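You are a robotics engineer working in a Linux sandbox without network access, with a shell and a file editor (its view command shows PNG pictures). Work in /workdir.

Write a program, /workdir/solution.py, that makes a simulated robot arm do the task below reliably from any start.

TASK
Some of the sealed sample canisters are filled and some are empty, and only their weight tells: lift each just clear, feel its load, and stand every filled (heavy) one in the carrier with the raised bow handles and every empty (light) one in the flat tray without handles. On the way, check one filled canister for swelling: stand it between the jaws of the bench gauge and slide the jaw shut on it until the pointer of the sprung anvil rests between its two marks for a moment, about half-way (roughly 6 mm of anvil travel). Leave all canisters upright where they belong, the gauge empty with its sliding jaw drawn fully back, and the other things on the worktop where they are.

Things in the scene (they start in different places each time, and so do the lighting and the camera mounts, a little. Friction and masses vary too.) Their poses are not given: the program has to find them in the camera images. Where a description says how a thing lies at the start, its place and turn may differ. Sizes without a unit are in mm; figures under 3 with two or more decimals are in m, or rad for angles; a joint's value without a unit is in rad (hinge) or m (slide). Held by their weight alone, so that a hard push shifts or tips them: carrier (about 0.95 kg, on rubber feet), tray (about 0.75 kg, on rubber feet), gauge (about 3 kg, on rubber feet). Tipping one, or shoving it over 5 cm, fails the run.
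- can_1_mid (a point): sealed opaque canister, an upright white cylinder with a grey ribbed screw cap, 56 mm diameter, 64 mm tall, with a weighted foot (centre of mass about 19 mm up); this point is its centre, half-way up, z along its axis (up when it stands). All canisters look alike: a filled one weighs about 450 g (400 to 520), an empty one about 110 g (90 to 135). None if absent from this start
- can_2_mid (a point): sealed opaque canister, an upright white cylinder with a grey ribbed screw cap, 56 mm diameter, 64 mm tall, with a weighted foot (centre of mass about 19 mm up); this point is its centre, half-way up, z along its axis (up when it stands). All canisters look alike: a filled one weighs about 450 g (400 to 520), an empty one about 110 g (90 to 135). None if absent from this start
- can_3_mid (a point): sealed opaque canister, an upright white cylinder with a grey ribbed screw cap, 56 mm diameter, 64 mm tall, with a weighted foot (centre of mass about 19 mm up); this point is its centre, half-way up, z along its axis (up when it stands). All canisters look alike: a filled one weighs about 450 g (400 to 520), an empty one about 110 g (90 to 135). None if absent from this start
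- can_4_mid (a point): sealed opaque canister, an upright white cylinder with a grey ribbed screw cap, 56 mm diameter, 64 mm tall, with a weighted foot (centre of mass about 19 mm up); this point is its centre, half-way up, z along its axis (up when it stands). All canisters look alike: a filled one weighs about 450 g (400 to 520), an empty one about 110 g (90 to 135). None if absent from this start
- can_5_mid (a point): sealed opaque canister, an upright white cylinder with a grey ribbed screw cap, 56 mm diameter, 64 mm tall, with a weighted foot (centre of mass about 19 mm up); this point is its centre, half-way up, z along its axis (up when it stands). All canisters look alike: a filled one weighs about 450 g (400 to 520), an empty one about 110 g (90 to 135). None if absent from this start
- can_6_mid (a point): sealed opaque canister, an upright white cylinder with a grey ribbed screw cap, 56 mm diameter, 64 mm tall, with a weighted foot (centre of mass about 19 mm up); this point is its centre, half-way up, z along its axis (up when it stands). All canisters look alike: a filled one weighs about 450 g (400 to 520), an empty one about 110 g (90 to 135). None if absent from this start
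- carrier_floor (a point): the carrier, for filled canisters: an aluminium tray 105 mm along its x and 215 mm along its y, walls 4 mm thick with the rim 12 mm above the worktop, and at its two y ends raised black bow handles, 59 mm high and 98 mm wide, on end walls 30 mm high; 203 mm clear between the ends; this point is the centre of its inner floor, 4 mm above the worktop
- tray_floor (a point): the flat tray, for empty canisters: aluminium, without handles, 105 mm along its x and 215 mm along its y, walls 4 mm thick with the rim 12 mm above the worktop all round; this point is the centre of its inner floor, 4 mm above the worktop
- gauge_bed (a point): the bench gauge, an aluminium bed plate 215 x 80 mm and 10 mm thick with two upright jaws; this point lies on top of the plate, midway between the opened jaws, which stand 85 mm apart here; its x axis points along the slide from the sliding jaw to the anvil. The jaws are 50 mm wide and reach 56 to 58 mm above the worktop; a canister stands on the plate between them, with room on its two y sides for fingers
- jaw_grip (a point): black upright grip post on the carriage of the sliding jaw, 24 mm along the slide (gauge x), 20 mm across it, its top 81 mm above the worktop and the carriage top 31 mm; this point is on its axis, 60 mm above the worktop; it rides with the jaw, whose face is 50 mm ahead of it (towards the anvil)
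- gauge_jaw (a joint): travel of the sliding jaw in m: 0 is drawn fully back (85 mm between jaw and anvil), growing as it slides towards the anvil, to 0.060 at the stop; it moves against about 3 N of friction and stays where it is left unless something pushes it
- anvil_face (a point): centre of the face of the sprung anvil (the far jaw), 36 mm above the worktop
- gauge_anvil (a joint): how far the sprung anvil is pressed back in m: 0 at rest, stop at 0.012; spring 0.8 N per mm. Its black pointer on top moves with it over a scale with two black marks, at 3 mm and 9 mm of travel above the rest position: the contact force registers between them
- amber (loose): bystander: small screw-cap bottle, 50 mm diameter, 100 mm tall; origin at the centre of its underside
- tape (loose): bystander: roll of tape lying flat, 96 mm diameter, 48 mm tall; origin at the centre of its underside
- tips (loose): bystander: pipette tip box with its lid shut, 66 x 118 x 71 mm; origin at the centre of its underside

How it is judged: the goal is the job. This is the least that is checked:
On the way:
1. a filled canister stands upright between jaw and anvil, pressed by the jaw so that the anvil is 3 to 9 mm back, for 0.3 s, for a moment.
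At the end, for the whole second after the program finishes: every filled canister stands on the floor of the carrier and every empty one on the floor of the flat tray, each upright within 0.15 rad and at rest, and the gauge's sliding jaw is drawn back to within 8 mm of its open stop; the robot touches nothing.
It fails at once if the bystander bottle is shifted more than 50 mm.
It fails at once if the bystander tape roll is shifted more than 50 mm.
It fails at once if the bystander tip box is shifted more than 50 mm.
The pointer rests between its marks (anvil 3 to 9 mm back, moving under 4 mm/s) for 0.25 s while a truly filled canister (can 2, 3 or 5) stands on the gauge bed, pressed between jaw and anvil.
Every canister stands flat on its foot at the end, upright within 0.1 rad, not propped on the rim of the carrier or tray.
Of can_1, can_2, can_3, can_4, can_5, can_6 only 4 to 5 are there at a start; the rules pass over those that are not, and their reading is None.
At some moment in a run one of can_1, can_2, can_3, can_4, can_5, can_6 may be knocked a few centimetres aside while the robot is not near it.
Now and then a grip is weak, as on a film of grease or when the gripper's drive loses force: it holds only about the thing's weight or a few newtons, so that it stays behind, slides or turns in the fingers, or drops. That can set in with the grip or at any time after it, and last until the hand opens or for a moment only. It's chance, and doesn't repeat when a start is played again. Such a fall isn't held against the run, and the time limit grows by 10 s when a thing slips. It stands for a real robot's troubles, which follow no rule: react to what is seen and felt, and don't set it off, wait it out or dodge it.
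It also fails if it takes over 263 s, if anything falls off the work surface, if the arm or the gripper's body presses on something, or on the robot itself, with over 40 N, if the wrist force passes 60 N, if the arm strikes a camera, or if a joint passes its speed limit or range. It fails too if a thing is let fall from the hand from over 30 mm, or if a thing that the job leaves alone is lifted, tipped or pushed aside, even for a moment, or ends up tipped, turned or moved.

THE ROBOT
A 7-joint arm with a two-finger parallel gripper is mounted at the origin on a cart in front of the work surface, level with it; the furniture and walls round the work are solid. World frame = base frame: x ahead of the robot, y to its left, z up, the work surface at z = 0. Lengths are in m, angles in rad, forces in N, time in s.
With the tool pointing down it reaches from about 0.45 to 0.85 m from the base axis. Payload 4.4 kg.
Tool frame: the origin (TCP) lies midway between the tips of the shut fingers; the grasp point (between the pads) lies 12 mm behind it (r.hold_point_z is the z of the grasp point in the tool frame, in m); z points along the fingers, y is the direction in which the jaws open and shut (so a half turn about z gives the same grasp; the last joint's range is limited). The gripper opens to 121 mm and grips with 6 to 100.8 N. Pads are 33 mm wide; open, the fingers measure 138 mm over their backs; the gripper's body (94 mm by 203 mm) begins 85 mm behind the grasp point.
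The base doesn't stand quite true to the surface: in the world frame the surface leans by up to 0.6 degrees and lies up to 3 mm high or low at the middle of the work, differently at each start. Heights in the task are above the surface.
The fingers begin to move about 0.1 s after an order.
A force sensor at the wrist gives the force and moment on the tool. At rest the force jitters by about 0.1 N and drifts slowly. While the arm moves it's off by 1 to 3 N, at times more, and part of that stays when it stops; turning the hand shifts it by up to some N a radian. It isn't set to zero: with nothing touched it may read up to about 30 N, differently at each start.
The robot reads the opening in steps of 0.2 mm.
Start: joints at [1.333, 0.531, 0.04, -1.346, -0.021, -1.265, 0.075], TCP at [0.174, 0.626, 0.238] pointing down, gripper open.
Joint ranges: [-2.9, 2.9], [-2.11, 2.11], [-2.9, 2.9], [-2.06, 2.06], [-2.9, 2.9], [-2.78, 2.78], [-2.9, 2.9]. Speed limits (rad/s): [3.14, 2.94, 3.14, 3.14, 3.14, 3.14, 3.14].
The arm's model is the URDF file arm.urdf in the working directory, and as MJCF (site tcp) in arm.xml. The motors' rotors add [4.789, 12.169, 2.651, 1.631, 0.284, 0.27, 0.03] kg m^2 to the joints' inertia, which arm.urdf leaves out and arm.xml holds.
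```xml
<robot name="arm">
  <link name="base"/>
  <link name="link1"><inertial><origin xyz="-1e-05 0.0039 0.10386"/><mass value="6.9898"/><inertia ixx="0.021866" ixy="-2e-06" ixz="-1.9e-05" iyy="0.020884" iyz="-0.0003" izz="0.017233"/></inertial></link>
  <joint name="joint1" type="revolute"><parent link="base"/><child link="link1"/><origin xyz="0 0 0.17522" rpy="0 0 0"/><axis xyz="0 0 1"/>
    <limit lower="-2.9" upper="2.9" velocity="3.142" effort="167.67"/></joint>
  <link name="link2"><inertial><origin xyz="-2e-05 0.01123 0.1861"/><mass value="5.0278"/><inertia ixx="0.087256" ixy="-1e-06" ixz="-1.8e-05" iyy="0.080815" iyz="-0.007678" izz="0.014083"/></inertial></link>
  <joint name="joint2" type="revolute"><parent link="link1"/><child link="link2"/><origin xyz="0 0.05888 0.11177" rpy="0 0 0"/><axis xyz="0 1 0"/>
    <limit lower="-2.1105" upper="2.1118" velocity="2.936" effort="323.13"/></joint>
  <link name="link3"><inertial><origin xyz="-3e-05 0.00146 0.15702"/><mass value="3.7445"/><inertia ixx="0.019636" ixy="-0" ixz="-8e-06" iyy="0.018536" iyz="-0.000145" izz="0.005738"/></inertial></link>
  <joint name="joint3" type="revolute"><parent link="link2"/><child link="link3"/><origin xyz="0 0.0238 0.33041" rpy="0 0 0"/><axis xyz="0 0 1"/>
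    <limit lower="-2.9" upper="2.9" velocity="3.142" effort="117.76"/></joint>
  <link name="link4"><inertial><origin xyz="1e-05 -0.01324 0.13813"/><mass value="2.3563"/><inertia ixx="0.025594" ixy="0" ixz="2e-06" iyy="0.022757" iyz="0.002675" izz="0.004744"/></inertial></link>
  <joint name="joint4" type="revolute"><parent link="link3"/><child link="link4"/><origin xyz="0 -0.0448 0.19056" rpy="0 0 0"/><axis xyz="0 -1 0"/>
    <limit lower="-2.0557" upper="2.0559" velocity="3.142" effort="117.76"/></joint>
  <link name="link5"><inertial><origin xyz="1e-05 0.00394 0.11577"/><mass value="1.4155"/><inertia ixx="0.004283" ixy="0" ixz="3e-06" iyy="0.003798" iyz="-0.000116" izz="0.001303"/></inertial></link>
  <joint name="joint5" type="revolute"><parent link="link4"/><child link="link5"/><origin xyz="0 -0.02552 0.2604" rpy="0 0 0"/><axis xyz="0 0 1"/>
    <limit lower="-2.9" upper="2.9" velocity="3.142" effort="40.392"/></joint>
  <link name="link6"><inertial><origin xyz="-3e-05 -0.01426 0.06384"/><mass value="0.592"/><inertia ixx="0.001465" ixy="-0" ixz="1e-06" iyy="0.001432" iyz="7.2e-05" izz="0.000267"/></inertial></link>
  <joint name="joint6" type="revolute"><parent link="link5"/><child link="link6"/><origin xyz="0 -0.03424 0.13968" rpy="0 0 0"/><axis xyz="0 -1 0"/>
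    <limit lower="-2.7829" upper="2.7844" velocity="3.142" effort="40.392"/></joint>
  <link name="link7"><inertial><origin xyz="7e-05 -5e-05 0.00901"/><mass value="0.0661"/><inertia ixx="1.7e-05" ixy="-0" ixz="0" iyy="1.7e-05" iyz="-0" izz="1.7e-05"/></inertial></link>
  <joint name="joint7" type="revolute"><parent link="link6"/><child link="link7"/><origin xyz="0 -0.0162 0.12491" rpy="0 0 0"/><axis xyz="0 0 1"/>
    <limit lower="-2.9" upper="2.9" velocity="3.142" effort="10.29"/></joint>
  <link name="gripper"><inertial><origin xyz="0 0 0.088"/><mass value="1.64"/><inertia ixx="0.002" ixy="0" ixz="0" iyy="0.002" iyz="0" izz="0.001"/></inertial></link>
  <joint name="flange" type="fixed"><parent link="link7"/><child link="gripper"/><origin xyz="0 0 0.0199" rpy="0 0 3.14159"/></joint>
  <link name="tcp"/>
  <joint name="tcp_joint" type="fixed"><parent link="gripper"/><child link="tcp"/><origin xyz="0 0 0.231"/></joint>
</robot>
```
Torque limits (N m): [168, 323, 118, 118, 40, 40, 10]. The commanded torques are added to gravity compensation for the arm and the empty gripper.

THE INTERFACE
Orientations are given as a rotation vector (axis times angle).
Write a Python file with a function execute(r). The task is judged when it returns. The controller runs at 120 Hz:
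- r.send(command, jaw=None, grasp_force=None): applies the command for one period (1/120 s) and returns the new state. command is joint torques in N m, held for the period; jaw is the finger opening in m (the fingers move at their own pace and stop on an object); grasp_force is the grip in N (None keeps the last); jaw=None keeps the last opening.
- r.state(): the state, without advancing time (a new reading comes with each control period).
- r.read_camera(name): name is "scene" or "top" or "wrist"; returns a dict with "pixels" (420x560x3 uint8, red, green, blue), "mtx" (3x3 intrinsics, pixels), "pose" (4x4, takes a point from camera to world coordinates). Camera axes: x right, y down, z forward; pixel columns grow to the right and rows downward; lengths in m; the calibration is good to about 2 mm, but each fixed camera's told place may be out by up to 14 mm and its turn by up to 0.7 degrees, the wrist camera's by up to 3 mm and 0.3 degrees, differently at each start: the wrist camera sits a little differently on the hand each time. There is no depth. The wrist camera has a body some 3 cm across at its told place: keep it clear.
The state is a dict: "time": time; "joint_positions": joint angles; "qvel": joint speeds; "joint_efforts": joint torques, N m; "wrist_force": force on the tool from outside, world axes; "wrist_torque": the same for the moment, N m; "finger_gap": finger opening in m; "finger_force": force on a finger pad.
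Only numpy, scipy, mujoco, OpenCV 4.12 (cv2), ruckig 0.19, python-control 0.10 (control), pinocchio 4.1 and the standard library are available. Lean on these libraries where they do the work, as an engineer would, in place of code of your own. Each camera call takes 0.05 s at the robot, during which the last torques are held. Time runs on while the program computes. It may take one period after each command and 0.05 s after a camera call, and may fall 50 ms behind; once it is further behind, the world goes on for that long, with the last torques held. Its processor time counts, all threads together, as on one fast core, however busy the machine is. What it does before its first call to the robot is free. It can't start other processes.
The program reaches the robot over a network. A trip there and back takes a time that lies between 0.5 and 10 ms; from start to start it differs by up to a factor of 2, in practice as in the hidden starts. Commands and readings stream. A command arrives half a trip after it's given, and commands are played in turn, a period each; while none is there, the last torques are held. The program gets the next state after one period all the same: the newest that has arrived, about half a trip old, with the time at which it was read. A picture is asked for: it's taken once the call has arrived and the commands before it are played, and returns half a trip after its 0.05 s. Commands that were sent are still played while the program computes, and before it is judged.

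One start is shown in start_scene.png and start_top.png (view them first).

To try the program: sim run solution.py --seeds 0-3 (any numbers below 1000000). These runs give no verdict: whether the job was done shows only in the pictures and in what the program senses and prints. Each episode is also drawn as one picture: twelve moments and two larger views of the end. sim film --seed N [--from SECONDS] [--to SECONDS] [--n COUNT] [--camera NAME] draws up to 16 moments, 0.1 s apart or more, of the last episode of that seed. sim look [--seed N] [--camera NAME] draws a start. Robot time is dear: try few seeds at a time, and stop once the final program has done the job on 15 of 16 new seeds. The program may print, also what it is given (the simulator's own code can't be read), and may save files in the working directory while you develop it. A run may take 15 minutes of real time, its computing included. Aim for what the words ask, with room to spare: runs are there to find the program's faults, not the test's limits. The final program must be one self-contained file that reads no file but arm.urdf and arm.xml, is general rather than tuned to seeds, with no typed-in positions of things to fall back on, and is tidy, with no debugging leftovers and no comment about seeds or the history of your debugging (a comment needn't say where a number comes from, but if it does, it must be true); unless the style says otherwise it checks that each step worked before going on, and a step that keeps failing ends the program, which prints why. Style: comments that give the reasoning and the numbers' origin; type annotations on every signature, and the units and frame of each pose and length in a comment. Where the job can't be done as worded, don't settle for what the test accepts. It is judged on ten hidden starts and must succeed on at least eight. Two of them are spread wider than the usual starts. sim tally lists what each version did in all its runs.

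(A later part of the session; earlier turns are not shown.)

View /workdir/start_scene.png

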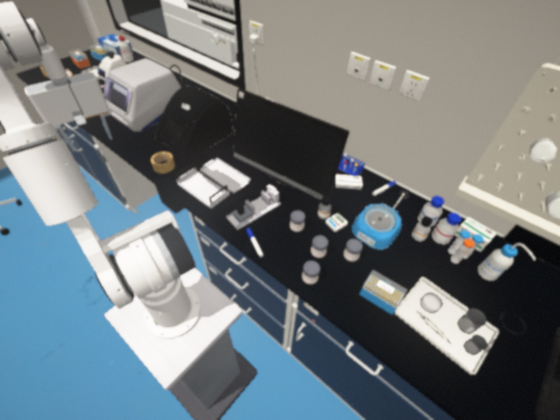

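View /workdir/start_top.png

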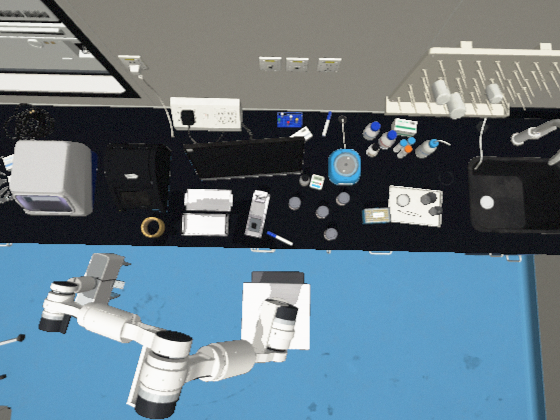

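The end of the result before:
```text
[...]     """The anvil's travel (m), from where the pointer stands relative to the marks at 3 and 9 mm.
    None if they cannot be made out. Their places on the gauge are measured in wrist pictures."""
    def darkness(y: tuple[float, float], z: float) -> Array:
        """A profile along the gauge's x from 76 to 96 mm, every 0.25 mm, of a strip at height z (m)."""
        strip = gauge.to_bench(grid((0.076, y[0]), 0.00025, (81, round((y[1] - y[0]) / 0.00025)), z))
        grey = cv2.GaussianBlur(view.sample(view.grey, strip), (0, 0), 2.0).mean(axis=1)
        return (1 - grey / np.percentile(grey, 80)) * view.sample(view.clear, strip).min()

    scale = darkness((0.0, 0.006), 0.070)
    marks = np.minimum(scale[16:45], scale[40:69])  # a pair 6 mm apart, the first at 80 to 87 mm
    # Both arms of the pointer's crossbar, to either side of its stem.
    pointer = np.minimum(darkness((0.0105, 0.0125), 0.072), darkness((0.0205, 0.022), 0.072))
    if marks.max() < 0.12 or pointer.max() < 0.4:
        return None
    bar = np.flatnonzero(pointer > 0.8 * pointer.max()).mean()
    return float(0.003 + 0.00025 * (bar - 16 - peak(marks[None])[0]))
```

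```bash
cd /workdir && md5sum solution.py && sim run solution.py --seeds 300-303 2>&1
```

```text
69c8392a7ba9ca6e44fc29995a245e5d  solution.py
seed 300: ran (134.73 s, 1.42 s of it while the program computed)
  peaks (forces smoothed over 0.04 s; joint_speed as a share of its limit): {'wrist_N': 12.16, 'joint_speed': 0.54}
  printed:
      10.8 s  4 canisters; the jaw stands at 10 mm
      18.0 s  the jaw is drawn back to -0.2 mm
      24.9 s  filled canister, 5.0 N
      38.2 s  the pointer shows 6.0 mm
      43.0 s  the jaw is drawn back to 0.0 mm
      50.9 s  the canister slipped out as it was lifted
      67.5 s  filled canister, 4.7 N
      83.2 s  filled canister, 5.1 N
      99.7 s  filled canister, 4.9 N
     115.8 s  empty canister, 1.1 N
     132.8 s  done: 3 filled in the carrier, 1 empty in the tray
seed 301: ran (12.17 s, 0.5 s of it while the program computed)
  peaks (forces smoothed over 0.04 s; joint_speed as a share of its limit): {'wrist_N': 1.78, 'joint_speed': 0.3}
  printed:
      10.5 s  giving up: the jaw's grip post is not to be seen
seed 302: ran (133.12 s, 1.41 s of it while the program computed)
  peaks (forces smoothed over 0.04 s; joint_speed as a share of its limit): {'wrist_N': 10.47, 'joint_speed': 0.54}
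  printed:
      10.4 s  4 canisters; the jaw stands at 41 mm
      18.2 s  the jaw is drawn back to -0.2 mm
      25.1 s  empty canister, 1.3 N
      41.0 s  empty canister, 1.3 N
      56.4 s  the canister slipped out as it was lifted
      72.2 s  filled canister, 5.2 N
      85.7 s  the pointer shows 5.0 mm
      86.9 s  the pointer shows 6.8 mm
      91.7 s  the jaw is drawn back to -5.8 mm
     100.1 s  filled canister, 5.2 N
     115.5 s  empty canister, 1.0 N
     131.3 s  done: 1 filled in the carrier, 3 empty in the tray
seed 303: ran (135.41 s, 1.18 s of it while the program computed)
  peaks (forces smoothed over 0.04 s; joint_speed as a share of its limit): {'wrist_N': 11.04, 'joint_speed': 0.54}
  printed:
      10.6 s  5 canisters; the jaw stands at 47 mm
      18.6 s  the jaw is drawn back to -1.2 mm
      25.5 s  empty canister, 1.1 N
      41.0 s  filled canister, 4.6 N
      54.7 s  the pointer shows 5.4 mm
      59.5 s  the jaw is drawn back to -1.0 mm
      67.9 s  filled canister, 4.6 N
      77.8 s  the canister has moved
      84.1 s  filled canister, 4.8 N
     100.6 s  empty canister, 1.5 N
     117.1 s  filled canister, 4.6 N
     133.4 s  done: 3 filled in the carrier, 2 empty in the tray
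seed 300 drawn, picture: /workdir/pics/film_43_300.png
seed 301 drawn, picture: /workdir/pics/film_43_301.png
seed 302 drawn, picture: /workdir/pics/film_43_302.png
seed 303 drawn, picture: /workdir/pics/film_43_303.png
4 run
```

```bash
cd /workdir && sim run dev/logged.py --seeds 301 2>&1; cat dev/wrap.py dev/ld.py dev/show.py; ls dev/log | wc -l; sim film --seed 302 --from 80 --to 93 --n 12 --camera wrist
```

View /workdir/pics/film_43_302.png

```text
seed 301: ran (11.87 s, 0.19 s of it while the program computed)
  peaks (forces smoothed over 0.04 s; joint_speed as a share of its limit): {'wrist_N': 1.78, 'joint_speed': 0.3}
  printed:
      10.3 s  giving up: the jaw's grip post is not to be seen
    dev/log/35460943587.pkl
seed 301 drawn, picture: /workdir/pics/film_44_301.png
1 run


import pickle as _p, time as _t
_execute = execute
def execute(r):
    L, V, J = [], [], []
    init = Job.__init__
    def i2(self, robot): init(self, robot); J.append(self)
    Job.__init__ = i2
    class W:
        def state(s): return r.state()
        def send(s, t, **k):
            x = r.send(t, **k); a = J[0].arm
            L.append((x['time'], a.q, x['joint_positions'], x['wrist_force'], x['wrist_torque'], x['finger_gap'], x['finger_force'], a.jaw, a.pose[2])); return x
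        def read_camera(s, n):
            c = r.read_camera(n); V.append((c, J[0].arm.gap, J[0].arm.state['time'])); return c
    try: _execute(W())
    finally:
        j = J[0]; name = 'dev/log/%d.pkl' % (_t.time_ns() // 1000 % 10**11)
        F = [(f.centre, f.yaw, f.size, f.handles) for f in (getattr(j, n, None) for n in ('carrier', 'tray', 'gauge')) if f]
        _p.dump(dict(V=V, L=np.array([np.hstack(l) for l in L]), F=F, cal=(j.calibration.mount, j.calibration.bench)), open(name, 'wb')); print(name)
import pickle,glob,time,sys,os
sys.path.insert(0,'.');from solution import *
np.set_printoptions(precision=3,suppress=True,linewidth=150)
def load(fn):
    D=pickle.load(open(fn,'rb'));cal=Calibration(*D['cal']);F=[Fixture(*f) for f in D['F']]
    fl=lambda xy: .01 if F[2].covers(xy) else .004 if F[0].covers(xy) or F[1].covers(xy) else 0
    return {round(t,1):View(c,g,cal) for c,g,t in D['V']},F,fl,D['L']
logs=sorted(glob.glob('dev/log/*'),key=os.path.getmtime)
import pickle,glob,cv2,sys,os,numpy as np
import matplotlib; matplotlib.use('Agg'); import matplotlib.pyplot as plt
fn=sys.argv[1] if len(sys.argv)>1 else max(glob.glob('dev/log/*'),key=os.path.getmtime)
t0,t1=(float(sys.argv[2]),float(sys.argv[3])) if len(sys.argv)>3 else (0,999)
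D=pickle.load(open(fn,'rb'));L=D['L'];L=L[(L[:,0]>t0)&(L[:,0]<t1)]
ims=[]
for c,g,t in D['V']:
    if t0<t<t1:
        im=c['pixels'][:272,:,::-1].copy();cv2.putText(im,'%.1f'%t,(5,20),0,.6,(0,255,255));ims.append(im)
n=4 if len(ims)>9 else 3
ims+=[ims[0]*0]*(-len(ims)%n)
cv2.imwrite('dev/v.png',np.vstack([np.hstack(ims[k:k+n]) for k in range(0,len(ims),n)]))
import mujoco
m=mujoco.MjModel.from_xml_path('arm.xml');d=mujoco.MjData(m)
def fk(q): d.qpos[:]=q;mujoco.mj_kinematics(m,d);return d.site_xpos[0].copy()
R=np.array([fk(q) for q in L[:,1:8]]);P=np.array([fk(q) for q in L[:,8:15]]);t=L[:,0]
f,ax=plt.subplots(5,1,figsize=(22,13),sharex=True)
ax[0].plot(t,P);ax[1].plot(t,1e3*(R-P));ax[2].plot(t,L[:,15:18]-L[0,15:18]);ax[3].plot(t,L[:,21]);ax[3].plot(t,L[:,23]);ax[4].plot(t,L[:,22])
for a in ax:a.grid()
plt.tight_layout();plt.savefig('dev/l.png',dpi=90)
18
picture: /workdir/pics/part_2_302.png
```

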